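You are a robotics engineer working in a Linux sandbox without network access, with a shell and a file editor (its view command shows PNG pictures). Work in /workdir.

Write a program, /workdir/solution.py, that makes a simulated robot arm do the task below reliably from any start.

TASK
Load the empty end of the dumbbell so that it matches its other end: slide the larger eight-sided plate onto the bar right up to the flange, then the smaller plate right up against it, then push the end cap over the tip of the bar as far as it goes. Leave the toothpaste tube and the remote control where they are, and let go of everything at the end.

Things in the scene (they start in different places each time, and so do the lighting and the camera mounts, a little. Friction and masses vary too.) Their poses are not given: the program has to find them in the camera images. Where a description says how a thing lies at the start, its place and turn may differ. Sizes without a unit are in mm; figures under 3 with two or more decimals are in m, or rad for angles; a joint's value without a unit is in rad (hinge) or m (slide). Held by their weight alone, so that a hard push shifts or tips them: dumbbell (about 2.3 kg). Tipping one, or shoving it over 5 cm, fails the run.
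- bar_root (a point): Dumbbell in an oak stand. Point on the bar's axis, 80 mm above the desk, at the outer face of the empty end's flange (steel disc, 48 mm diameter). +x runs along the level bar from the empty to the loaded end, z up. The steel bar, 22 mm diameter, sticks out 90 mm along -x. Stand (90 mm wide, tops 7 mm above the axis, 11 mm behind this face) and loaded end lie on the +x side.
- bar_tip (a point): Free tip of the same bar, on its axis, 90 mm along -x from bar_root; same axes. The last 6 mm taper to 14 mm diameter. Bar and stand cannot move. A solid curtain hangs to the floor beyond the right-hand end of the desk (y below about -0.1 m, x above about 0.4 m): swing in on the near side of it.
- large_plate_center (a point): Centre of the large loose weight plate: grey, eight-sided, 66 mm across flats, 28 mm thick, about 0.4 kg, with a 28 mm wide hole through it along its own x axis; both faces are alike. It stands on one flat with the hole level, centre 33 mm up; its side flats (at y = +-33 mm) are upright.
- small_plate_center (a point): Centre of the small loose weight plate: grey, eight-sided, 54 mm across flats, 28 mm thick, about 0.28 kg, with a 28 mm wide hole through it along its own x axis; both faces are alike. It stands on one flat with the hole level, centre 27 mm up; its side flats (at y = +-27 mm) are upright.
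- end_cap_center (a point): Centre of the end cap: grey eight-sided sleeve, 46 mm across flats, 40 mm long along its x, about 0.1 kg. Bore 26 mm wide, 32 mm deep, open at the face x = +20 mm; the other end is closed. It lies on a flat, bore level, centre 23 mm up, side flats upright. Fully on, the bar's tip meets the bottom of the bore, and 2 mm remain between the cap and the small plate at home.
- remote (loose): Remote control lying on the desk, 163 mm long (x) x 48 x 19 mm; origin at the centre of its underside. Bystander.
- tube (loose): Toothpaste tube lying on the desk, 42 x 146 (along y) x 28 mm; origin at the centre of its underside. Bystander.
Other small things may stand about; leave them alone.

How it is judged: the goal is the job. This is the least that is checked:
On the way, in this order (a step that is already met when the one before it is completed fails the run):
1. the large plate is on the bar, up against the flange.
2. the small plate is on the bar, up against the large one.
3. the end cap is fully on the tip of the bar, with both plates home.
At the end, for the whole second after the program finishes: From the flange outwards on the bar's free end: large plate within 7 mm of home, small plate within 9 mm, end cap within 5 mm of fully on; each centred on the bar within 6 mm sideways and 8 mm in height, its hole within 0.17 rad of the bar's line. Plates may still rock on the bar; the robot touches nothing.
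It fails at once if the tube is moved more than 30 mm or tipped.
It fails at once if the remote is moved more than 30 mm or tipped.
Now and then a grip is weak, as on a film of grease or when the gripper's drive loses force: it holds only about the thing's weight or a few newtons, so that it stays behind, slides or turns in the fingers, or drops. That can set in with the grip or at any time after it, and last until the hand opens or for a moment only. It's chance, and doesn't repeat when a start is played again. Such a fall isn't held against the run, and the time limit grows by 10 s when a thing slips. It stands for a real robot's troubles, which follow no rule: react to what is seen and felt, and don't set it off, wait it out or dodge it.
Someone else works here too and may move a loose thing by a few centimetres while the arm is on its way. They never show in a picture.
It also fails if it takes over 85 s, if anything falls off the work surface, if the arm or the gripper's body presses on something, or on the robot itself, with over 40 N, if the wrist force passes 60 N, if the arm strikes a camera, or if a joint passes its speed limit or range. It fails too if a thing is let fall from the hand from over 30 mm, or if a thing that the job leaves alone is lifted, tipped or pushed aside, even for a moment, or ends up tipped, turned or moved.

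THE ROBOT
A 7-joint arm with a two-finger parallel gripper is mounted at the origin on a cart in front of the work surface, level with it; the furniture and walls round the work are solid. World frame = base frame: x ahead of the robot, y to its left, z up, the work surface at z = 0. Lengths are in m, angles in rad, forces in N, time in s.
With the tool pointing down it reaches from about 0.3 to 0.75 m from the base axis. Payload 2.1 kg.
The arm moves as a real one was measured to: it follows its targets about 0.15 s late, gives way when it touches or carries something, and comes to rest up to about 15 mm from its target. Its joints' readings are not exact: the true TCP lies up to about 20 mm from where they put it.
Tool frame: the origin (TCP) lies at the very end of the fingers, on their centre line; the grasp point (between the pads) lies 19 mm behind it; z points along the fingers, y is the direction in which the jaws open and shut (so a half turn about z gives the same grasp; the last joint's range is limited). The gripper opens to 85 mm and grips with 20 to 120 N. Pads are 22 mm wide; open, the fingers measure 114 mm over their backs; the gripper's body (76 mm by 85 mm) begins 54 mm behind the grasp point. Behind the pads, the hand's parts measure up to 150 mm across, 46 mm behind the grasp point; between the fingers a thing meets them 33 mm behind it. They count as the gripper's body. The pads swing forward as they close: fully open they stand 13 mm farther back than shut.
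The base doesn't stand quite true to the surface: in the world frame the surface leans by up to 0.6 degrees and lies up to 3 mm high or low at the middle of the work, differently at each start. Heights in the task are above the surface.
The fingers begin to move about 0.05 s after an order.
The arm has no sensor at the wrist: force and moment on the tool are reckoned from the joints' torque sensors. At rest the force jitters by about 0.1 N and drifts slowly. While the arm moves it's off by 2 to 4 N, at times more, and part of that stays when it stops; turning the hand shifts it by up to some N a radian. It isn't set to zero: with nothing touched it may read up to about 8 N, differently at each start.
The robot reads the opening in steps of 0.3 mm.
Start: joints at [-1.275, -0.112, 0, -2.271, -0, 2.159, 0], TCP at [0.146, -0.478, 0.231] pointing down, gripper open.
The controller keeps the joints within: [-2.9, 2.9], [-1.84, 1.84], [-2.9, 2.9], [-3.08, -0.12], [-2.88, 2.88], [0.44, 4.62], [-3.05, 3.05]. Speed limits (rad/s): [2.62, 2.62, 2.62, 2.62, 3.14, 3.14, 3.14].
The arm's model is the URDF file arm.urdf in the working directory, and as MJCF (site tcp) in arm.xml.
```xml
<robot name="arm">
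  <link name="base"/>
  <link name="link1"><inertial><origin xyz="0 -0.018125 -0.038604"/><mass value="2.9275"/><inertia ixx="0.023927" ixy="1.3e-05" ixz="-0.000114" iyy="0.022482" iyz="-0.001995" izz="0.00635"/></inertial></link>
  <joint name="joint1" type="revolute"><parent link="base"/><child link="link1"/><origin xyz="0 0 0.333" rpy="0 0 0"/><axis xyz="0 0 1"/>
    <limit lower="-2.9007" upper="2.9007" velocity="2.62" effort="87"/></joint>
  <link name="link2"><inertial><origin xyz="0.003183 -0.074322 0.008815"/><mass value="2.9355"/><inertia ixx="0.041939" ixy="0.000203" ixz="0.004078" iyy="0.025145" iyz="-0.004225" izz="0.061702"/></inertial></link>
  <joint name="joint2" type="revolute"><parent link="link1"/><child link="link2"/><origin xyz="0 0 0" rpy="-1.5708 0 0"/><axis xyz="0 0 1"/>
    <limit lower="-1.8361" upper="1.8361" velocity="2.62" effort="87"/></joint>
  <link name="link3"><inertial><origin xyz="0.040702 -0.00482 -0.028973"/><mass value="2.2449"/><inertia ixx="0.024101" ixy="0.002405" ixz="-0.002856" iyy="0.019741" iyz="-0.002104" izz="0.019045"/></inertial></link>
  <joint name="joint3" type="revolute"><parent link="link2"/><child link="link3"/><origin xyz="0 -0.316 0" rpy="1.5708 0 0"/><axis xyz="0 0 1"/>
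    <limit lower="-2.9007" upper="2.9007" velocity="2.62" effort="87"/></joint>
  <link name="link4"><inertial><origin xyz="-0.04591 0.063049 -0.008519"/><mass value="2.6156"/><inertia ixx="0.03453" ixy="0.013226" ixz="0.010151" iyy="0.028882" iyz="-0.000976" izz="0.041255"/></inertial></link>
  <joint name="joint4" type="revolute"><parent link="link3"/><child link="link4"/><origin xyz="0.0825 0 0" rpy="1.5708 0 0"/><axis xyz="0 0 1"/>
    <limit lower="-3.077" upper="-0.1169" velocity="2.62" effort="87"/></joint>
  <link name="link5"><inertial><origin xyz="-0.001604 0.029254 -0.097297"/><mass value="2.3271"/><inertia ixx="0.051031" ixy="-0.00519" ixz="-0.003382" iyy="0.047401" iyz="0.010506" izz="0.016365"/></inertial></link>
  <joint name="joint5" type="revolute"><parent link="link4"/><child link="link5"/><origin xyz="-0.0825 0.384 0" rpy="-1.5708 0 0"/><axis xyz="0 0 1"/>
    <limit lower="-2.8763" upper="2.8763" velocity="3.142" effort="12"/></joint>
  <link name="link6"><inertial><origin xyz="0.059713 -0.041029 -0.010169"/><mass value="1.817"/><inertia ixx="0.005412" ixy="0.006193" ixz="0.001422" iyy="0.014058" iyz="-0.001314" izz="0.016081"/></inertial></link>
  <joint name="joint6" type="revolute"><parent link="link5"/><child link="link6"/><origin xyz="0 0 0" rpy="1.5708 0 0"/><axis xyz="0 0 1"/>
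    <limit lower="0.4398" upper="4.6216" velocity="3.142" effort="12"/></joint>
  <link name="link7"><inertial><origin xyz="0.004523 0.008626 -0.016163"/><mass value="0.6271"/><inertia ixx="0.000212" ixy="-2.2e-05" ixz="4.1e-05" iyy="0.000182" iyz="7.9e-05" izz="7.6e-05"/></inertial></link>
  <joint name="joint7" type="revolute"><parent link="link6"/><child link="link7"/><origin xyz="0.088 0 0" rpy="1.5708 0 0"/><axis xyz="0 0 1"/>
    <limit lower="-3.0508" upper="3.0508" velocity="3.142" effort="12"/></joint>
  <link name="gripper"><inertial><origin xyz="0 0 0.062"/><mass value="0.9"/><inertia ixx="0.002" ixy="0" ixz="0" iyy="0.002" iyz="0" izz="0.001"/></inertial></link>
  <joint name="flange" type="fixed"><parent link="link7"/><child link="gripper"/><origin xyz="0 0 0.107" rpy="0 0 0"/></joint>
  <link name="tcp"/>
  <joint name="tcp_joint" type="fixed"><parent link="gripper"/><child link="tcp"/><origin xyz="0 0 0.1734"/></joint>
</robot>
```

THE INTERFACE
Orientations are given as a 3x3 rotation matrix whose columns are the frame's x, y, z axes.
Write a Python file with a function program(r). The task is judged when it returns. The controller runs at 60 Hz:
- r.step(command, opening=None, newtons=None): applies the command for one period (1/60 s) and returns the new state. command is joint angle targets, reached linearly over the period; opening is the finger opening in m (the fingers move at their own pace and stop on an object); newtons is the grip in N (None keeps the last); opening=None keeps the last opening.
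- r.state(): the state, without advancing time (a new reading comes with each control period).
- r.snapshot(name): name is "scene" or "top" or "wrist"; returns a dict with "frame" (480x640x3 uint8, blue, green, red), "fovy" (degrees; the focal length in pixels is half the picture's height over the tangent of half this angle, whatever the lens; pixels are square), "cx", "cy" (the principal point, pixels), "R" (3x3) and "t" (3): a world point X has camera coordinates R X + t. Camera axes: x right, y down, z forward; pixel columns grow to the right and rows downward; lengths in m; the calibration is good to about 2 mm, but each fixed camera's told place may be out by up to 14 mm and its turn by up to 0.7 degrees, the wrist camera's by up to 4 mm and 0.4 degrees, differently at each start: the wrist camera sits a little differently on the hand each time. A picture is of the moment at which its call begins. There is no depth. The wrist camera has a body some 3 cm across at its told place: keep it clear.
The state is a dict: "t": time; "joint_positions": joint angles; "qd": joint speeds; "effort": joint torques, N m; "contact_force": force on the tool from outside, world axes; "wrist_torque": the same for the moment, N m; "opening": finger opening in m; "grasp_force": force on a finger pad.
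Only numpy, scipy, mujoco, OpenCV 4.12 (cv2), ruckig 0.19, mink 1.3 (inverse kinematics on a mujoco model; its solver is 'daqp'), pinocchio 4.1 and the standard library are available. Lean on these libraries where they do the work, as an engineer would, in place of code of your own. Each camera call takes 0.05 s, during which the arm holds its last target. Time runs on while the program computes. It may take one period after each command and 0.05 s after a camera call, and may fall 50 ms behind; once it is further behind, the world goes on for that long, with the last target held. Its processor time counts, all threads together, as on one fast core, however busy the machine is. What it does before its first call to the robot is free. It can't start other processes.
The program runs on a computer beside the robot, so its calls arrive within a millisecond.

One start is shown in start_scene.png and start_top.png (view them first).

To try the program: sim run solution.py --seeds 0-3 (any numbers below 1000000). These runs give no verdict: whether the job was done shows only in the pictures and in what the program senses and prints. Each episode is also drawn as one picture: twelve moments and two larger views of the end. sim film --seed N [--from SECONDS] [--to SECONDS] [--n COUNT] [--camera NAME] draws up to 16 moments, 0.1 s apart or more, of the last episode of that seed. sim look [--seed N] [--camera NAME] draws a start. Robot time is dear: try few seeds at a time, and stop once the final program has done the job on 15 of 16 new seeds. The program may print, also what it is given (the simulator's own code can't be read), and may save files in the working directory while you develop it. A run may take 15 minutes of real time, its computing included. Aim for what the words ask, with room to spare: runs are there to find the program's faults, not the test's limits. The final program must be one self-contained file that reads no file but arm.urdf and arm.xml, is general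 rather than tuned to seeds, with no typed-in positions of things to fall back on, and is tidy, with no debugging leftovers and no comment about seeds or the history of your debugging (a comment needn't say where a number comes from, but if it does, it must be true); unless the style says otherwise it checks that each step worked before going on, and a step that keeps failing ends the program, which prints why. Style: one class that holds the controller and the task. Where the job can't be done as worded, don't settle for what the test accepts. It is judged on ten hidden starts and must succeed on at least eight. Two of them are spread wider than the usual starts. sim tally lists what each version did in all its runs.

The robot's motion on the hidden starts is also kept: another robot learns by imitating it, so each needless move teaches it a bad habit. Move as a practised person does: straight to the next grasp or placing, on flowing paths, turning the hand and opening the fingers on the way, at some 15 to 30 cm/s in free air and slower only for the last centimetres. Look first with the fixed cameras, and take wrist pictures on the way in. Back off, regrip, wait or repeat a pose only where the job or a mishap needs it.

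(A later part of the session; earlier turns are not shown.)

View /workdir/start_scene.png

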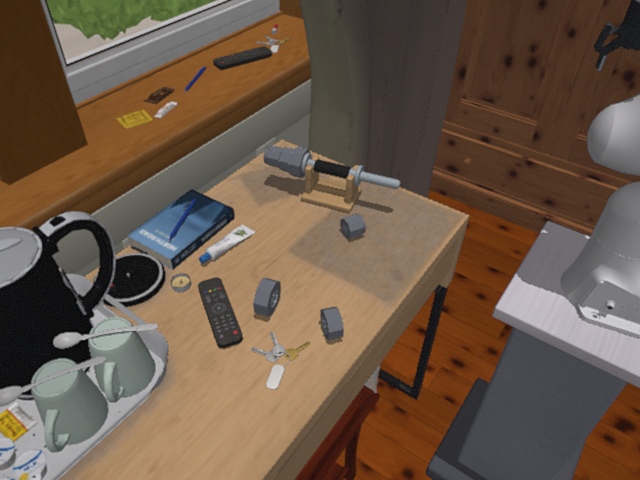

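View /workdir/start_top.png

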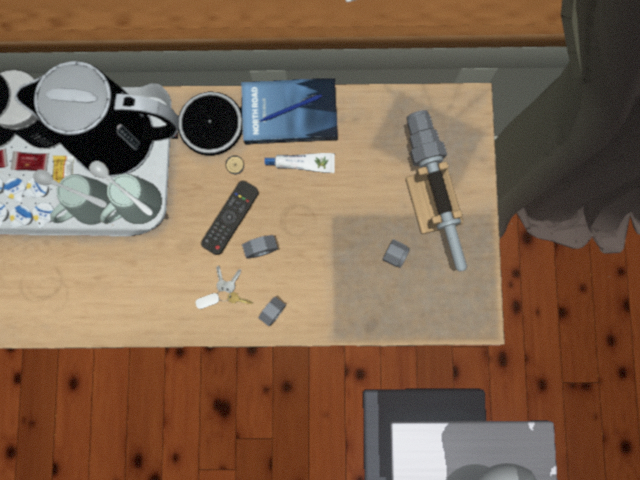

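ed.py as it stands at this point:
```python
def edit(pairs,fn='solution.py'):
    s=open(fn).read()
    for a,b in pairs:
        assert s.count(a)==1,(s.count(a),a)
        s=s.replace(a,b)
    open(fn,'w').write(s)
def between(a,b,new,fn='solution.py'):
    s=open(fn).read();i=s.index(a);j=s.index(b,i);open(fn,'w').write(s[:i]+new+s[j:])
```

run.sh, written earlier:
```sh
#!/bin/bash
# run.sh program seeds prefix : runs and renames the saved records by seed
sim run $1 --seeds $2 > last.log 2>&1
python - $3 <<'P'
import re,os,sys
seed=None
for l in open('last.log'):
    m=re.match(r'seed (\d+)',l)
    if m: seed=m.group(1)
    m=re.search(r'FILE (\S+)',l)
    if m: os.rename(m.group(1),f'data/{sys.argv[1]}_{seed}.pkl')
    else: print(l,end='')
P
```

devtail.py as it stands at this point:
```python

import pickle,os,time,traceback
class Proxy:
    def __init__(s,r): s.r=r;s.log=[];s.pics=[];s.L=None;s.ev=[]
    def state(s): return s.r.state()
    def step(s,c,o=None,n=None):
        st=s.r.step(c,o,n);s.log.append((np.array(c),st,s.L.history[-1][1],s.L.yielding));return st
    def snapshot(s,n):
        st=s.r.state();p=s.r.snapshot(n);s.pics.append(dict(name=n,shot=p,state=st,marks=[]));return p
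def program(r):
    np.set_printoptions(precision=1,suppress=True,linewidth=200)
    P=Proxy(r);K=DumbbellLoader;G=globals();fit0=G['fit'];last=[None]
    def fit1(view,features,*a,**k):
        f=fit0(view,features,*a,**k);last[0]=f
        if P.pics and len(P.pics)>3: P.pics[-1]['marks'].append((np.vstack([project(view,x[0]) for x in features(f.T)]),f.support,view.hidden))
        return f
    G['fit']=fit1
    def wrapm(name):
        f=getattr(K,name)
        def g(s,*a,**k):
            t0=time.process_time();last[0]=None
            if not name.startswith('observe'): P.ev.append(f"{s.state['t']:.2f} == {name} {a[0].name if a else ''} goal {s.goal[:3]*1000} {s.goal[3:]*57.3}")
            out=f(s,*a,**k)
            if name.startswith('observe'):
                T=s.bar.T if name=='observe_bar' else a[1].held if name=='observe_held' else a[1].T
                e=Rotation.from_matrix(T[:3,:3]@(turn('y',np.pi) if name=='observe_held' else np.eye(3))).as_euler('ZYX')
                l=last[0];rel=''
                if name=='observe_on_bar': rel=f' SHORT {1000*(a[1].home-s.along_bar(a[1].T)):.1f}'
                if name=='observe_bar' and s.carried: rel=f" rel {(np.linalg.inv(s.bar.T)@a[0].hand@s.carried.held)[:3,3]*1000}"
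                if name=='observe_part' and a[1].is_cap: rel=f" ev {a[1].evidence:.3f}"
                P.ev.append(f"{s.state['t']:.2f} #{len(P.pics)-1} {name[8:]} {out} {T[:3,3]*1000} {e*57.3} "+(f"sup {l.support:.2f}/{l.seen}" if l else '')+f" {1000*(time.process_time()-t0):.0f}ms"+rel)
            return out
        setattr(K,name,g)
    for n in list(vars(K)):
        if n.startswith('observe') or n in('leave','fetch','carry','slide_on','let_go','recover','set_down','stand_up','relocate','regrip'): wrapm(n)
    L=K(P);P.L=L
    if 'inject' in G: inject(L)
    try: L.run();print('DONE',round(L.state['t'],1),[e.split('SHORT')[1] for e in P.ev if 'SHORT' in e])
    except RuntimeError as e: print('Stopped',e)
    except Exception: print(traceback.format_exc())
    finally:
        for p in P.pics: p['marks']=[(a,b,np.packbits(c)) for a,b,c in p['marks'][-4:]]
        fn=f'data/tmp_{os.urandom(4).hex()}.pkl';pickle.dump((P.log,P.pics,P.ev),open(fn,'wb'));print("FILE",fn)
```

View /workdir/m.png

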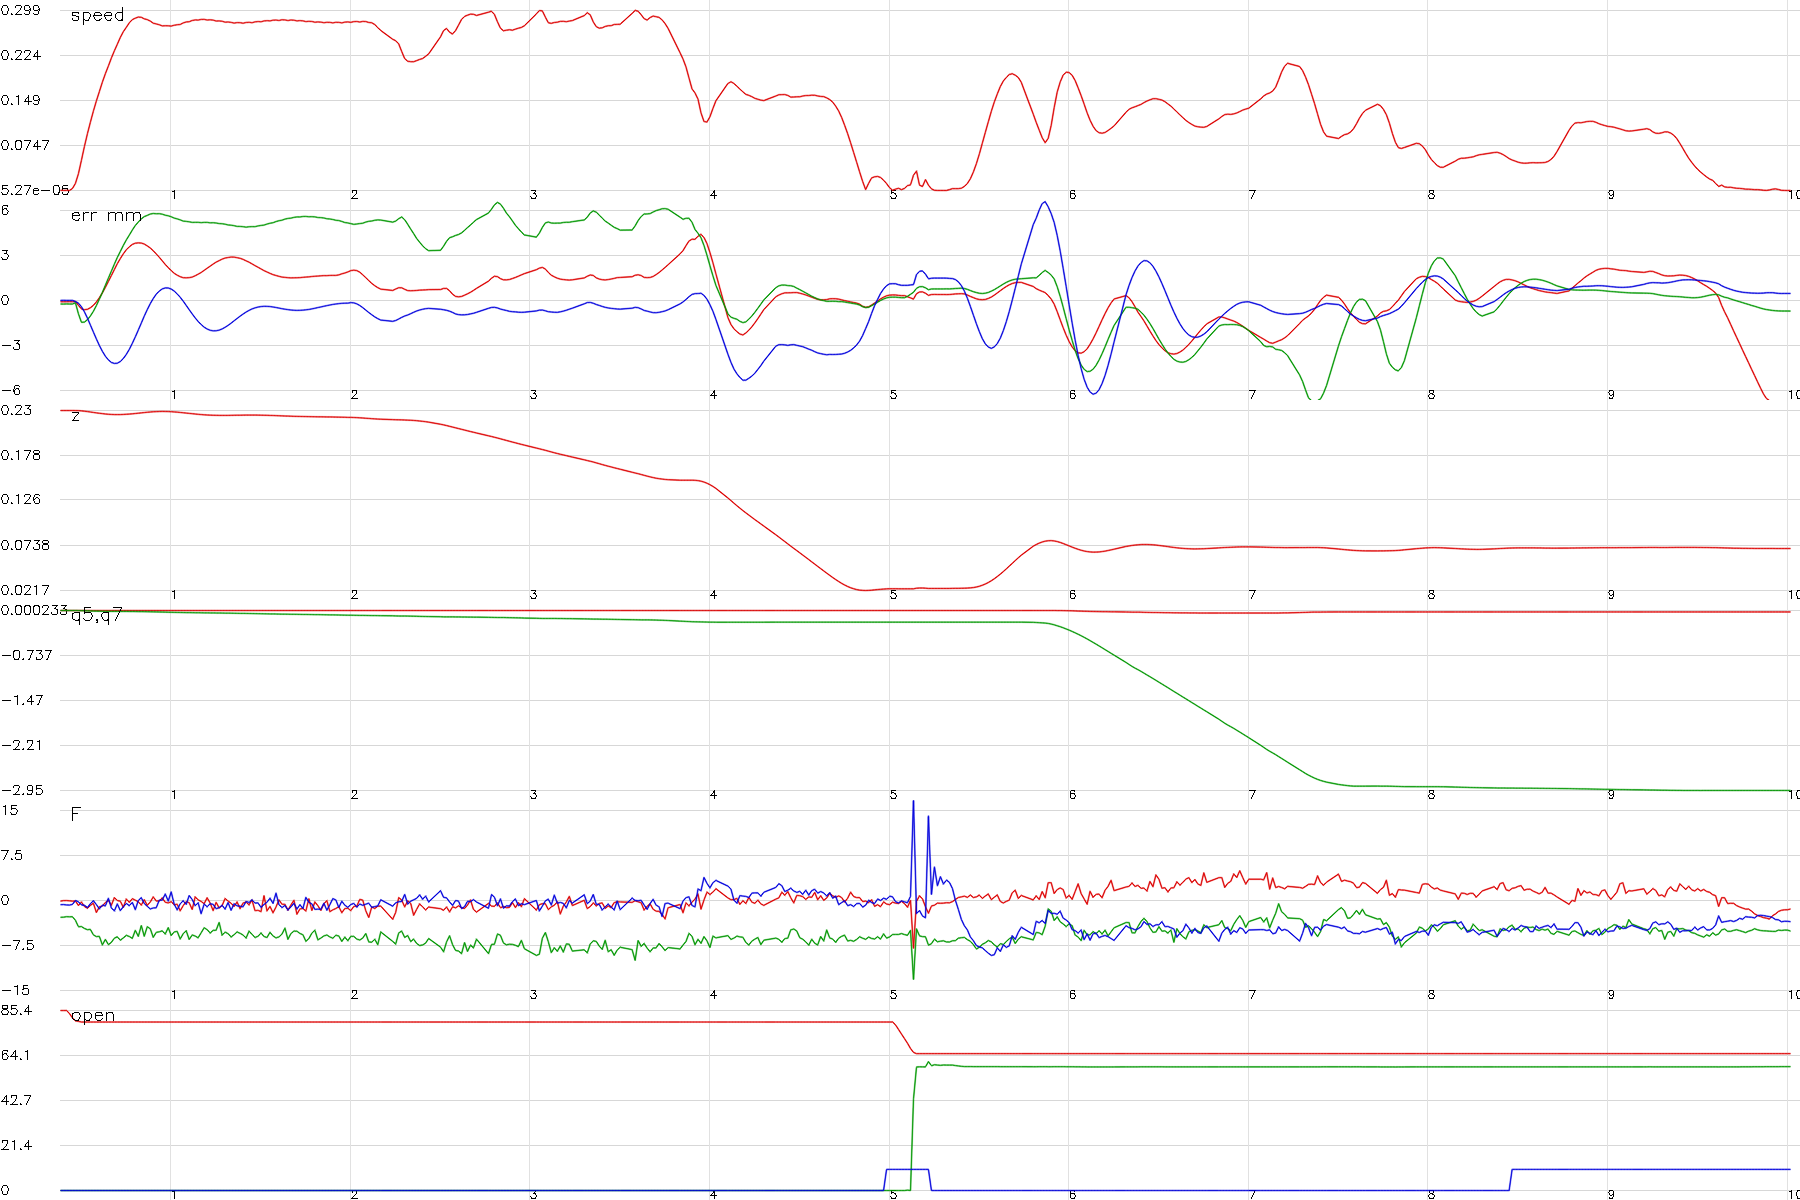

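```bash
cd /workdir; python - <<'E'
from ed import *
edit([("pickle.dump((P.log,P.pics,P.ev),open(fn,'wb'));print(\"FILE\",fn)","""blob=pickle.dumps((P.log,P.pics,P.ev))
        for i in range(0,len(blob),40000000): open(fn+f'.{i//40000000:02d}','wb').write(blob[i:i+40000000])
        print("FILE",fn)""")],'devtail.py')
edit([("os.rename(m.group(1),f'data/{sys.argv[1]}_{seed}.pkl')","os.system(f'cat {m.group(1)}* > data/{sys.argv[1]}_{seed}.pkl; rm {m.group(1)}*')")],'run.sh')
E
rm data/tmp*; sim film --seed 5 --from 10.6 --to 19.5 --n 16 --camera wrist; python show.py 8 e | head -16; python show.py 7 p
```

View /workdir/m.png

```text
picture: /workdir/pics/part_0_5.png
0.15 == fetch large plate goal [ 145.7 -478.2  229.8] [-0.   0.  -0.2]
2.02 #3 bar False [461.2 -33.5  80. ] [17.9  0.   0. ] sup 1.00/17 5ms
2.28 #4 bar True [475.2 -34.7  87.5] [17.7 -0.1 -0. ] sup 0.98/44 11ms
3.00 #5 part True [473.3 284.   34.4] [109.   0.   0.] sup 1.00/49 15ms
3.27 #6 part True [472.7 284.4  33.6] [108.8   0.    0. ] sup 1.00/70 7ms
3.53 #7 part True [480.2 296.6  36.2] [108.4   0.    0. ] sup 0.93/70 20ms
3.53 == recover large plate goal [472.7 284.4  19.6] [-102.3    0.     0. ]
3.80 == fetch large plate goal [472.4 284.2 142.9] [-103.4   -0.     0. ]
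3.87 #8 part True [479.3 295.4  37. ] [108.7   0.    0. ] sup 1.00/70 3ms
4.13 #9 part True [479.3 295.6  37. ] [108.7   0.    0. ] sup 1.00/70 2ms
4.40 #10 part True [478.3 295.7  37.1] [108.7   0.    0. ] sup 1.00/70 2ms
4.67 #11 part True [476.9 296.3  37.7] [108.8   0.    0. ] sup 0.99/70 6ms
5.18 == carry large plate goal [476.9 296.3  23.7] [-103.1    0.     0. ]
5.55 #12 held True [ -0.9   0.2 -14.5] [-0.   0.   0.1] sup 0.90/100 12ms
5.87 #13 held True [ -0.9   0.2 -14.4] [-0.   0.   0.2] sup 0.90/100 13ms
6.18 #14 held True [ -0.9   0.2 -14.4] [-0.1 -0.   0.3] sup 0.88/100 12ms
late steps []
```

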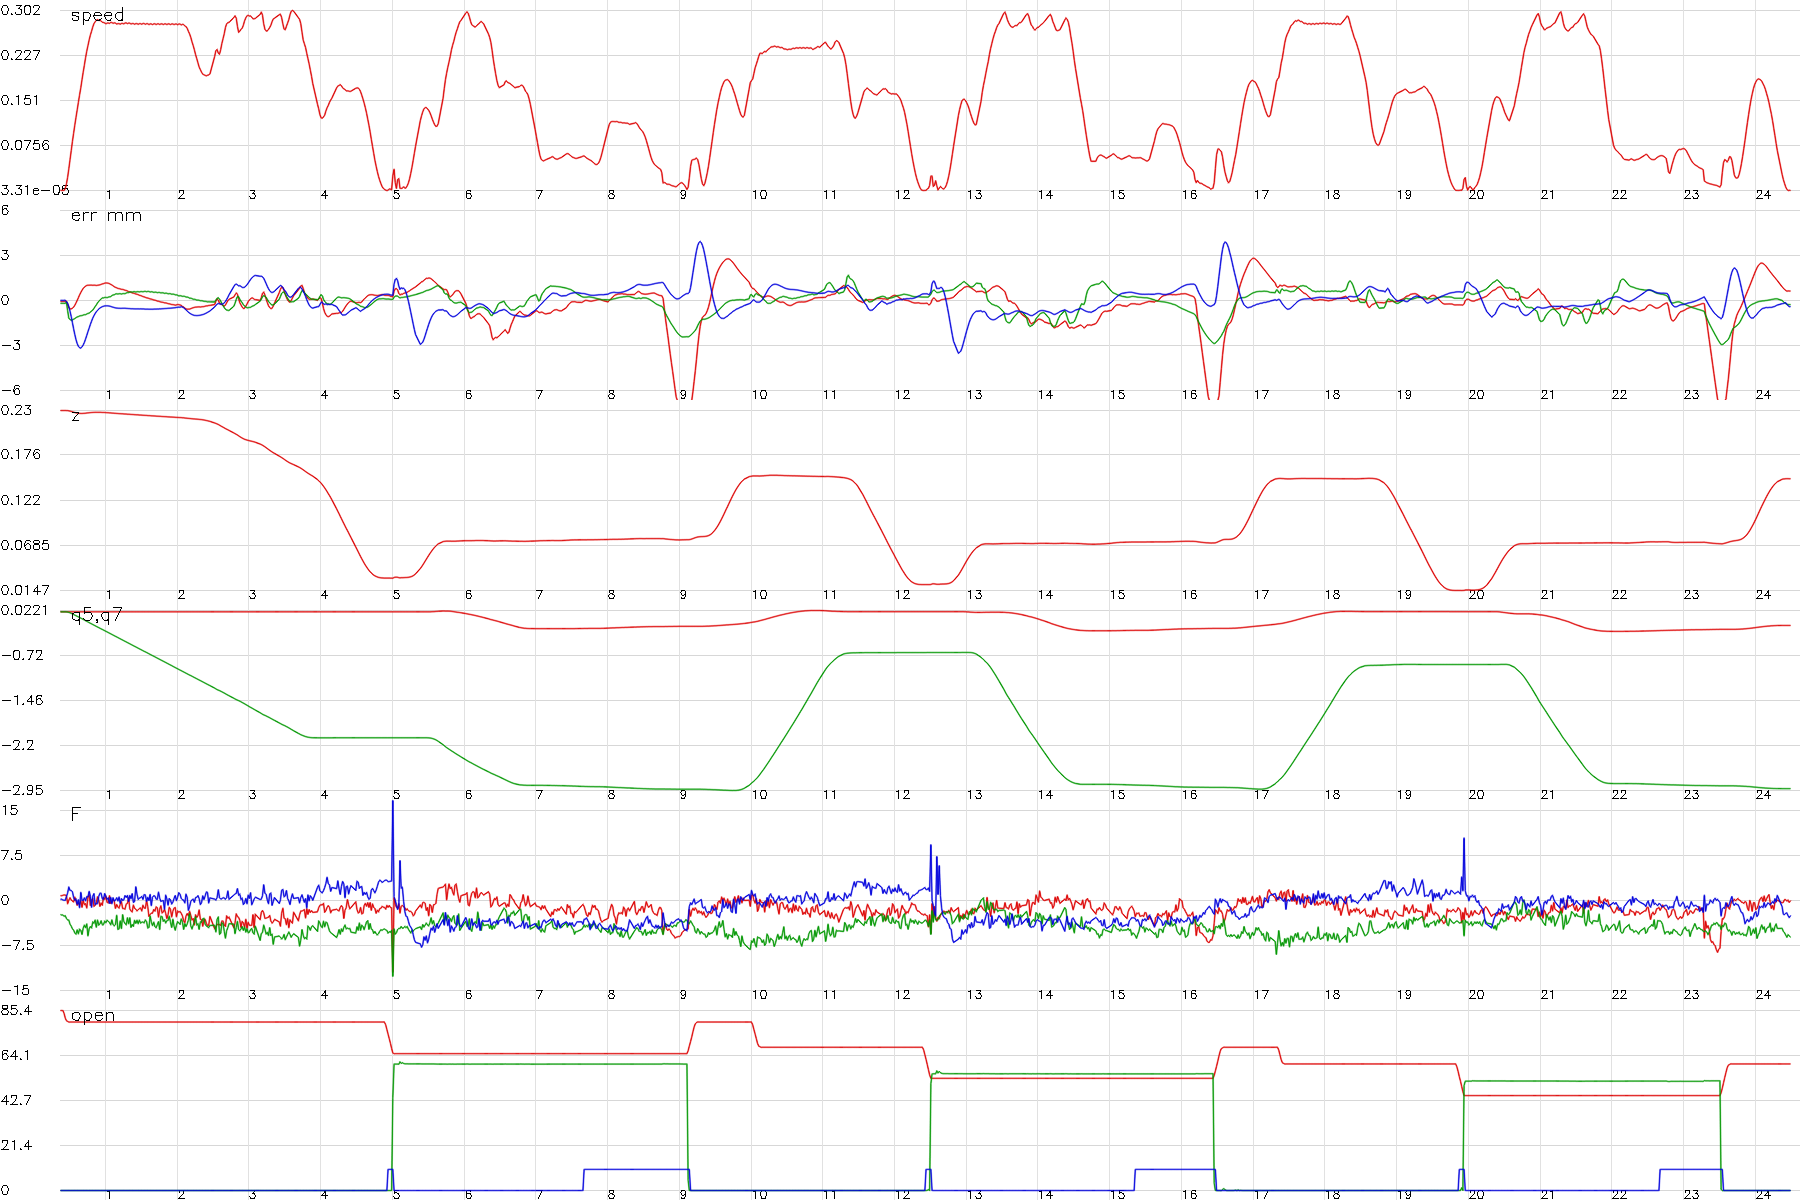

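View /workdir/pics/part_0_5.png

```bash
cd /workdir; sim film --seed 5 --from 11.6 --to 14.2 --n 6 --camera scene
```

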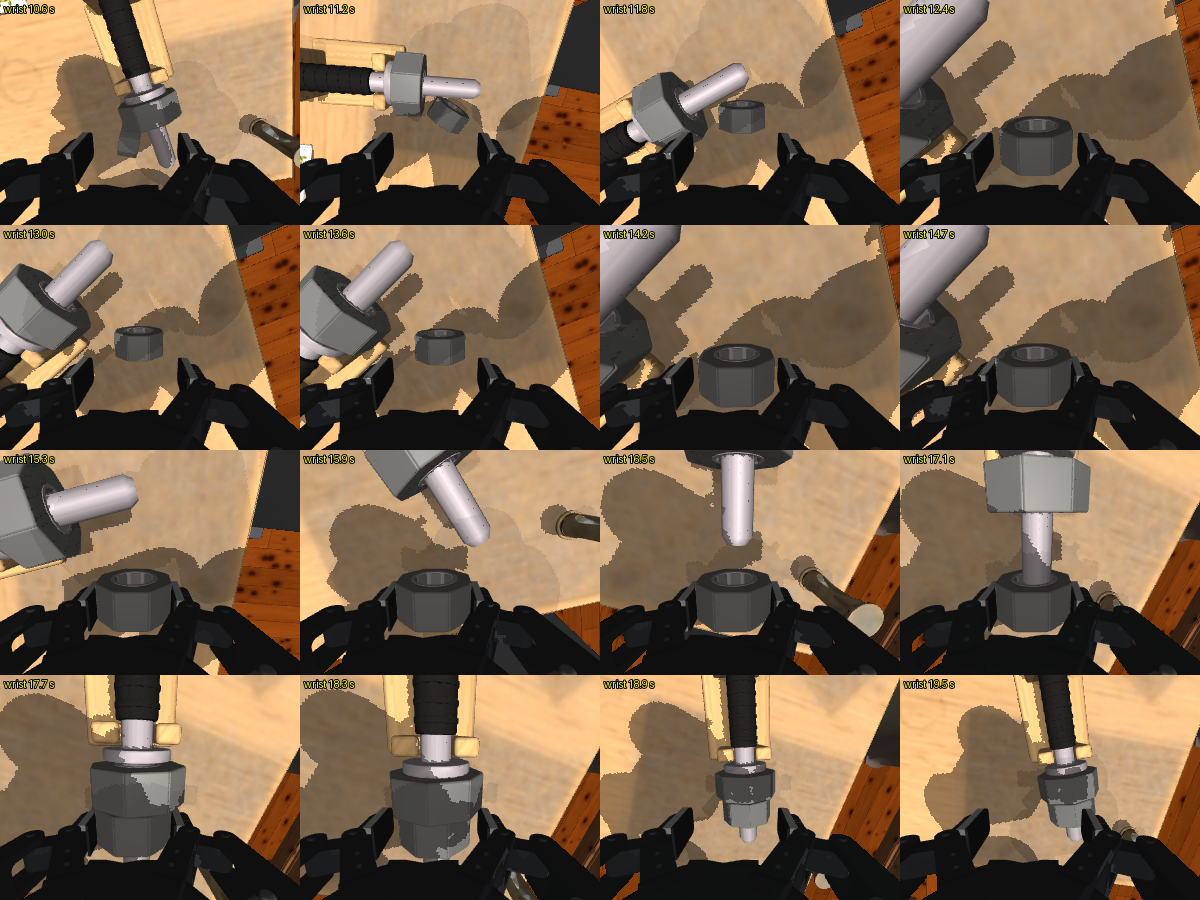

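```text
picture: /workdir/pics/part_1_5.png
```

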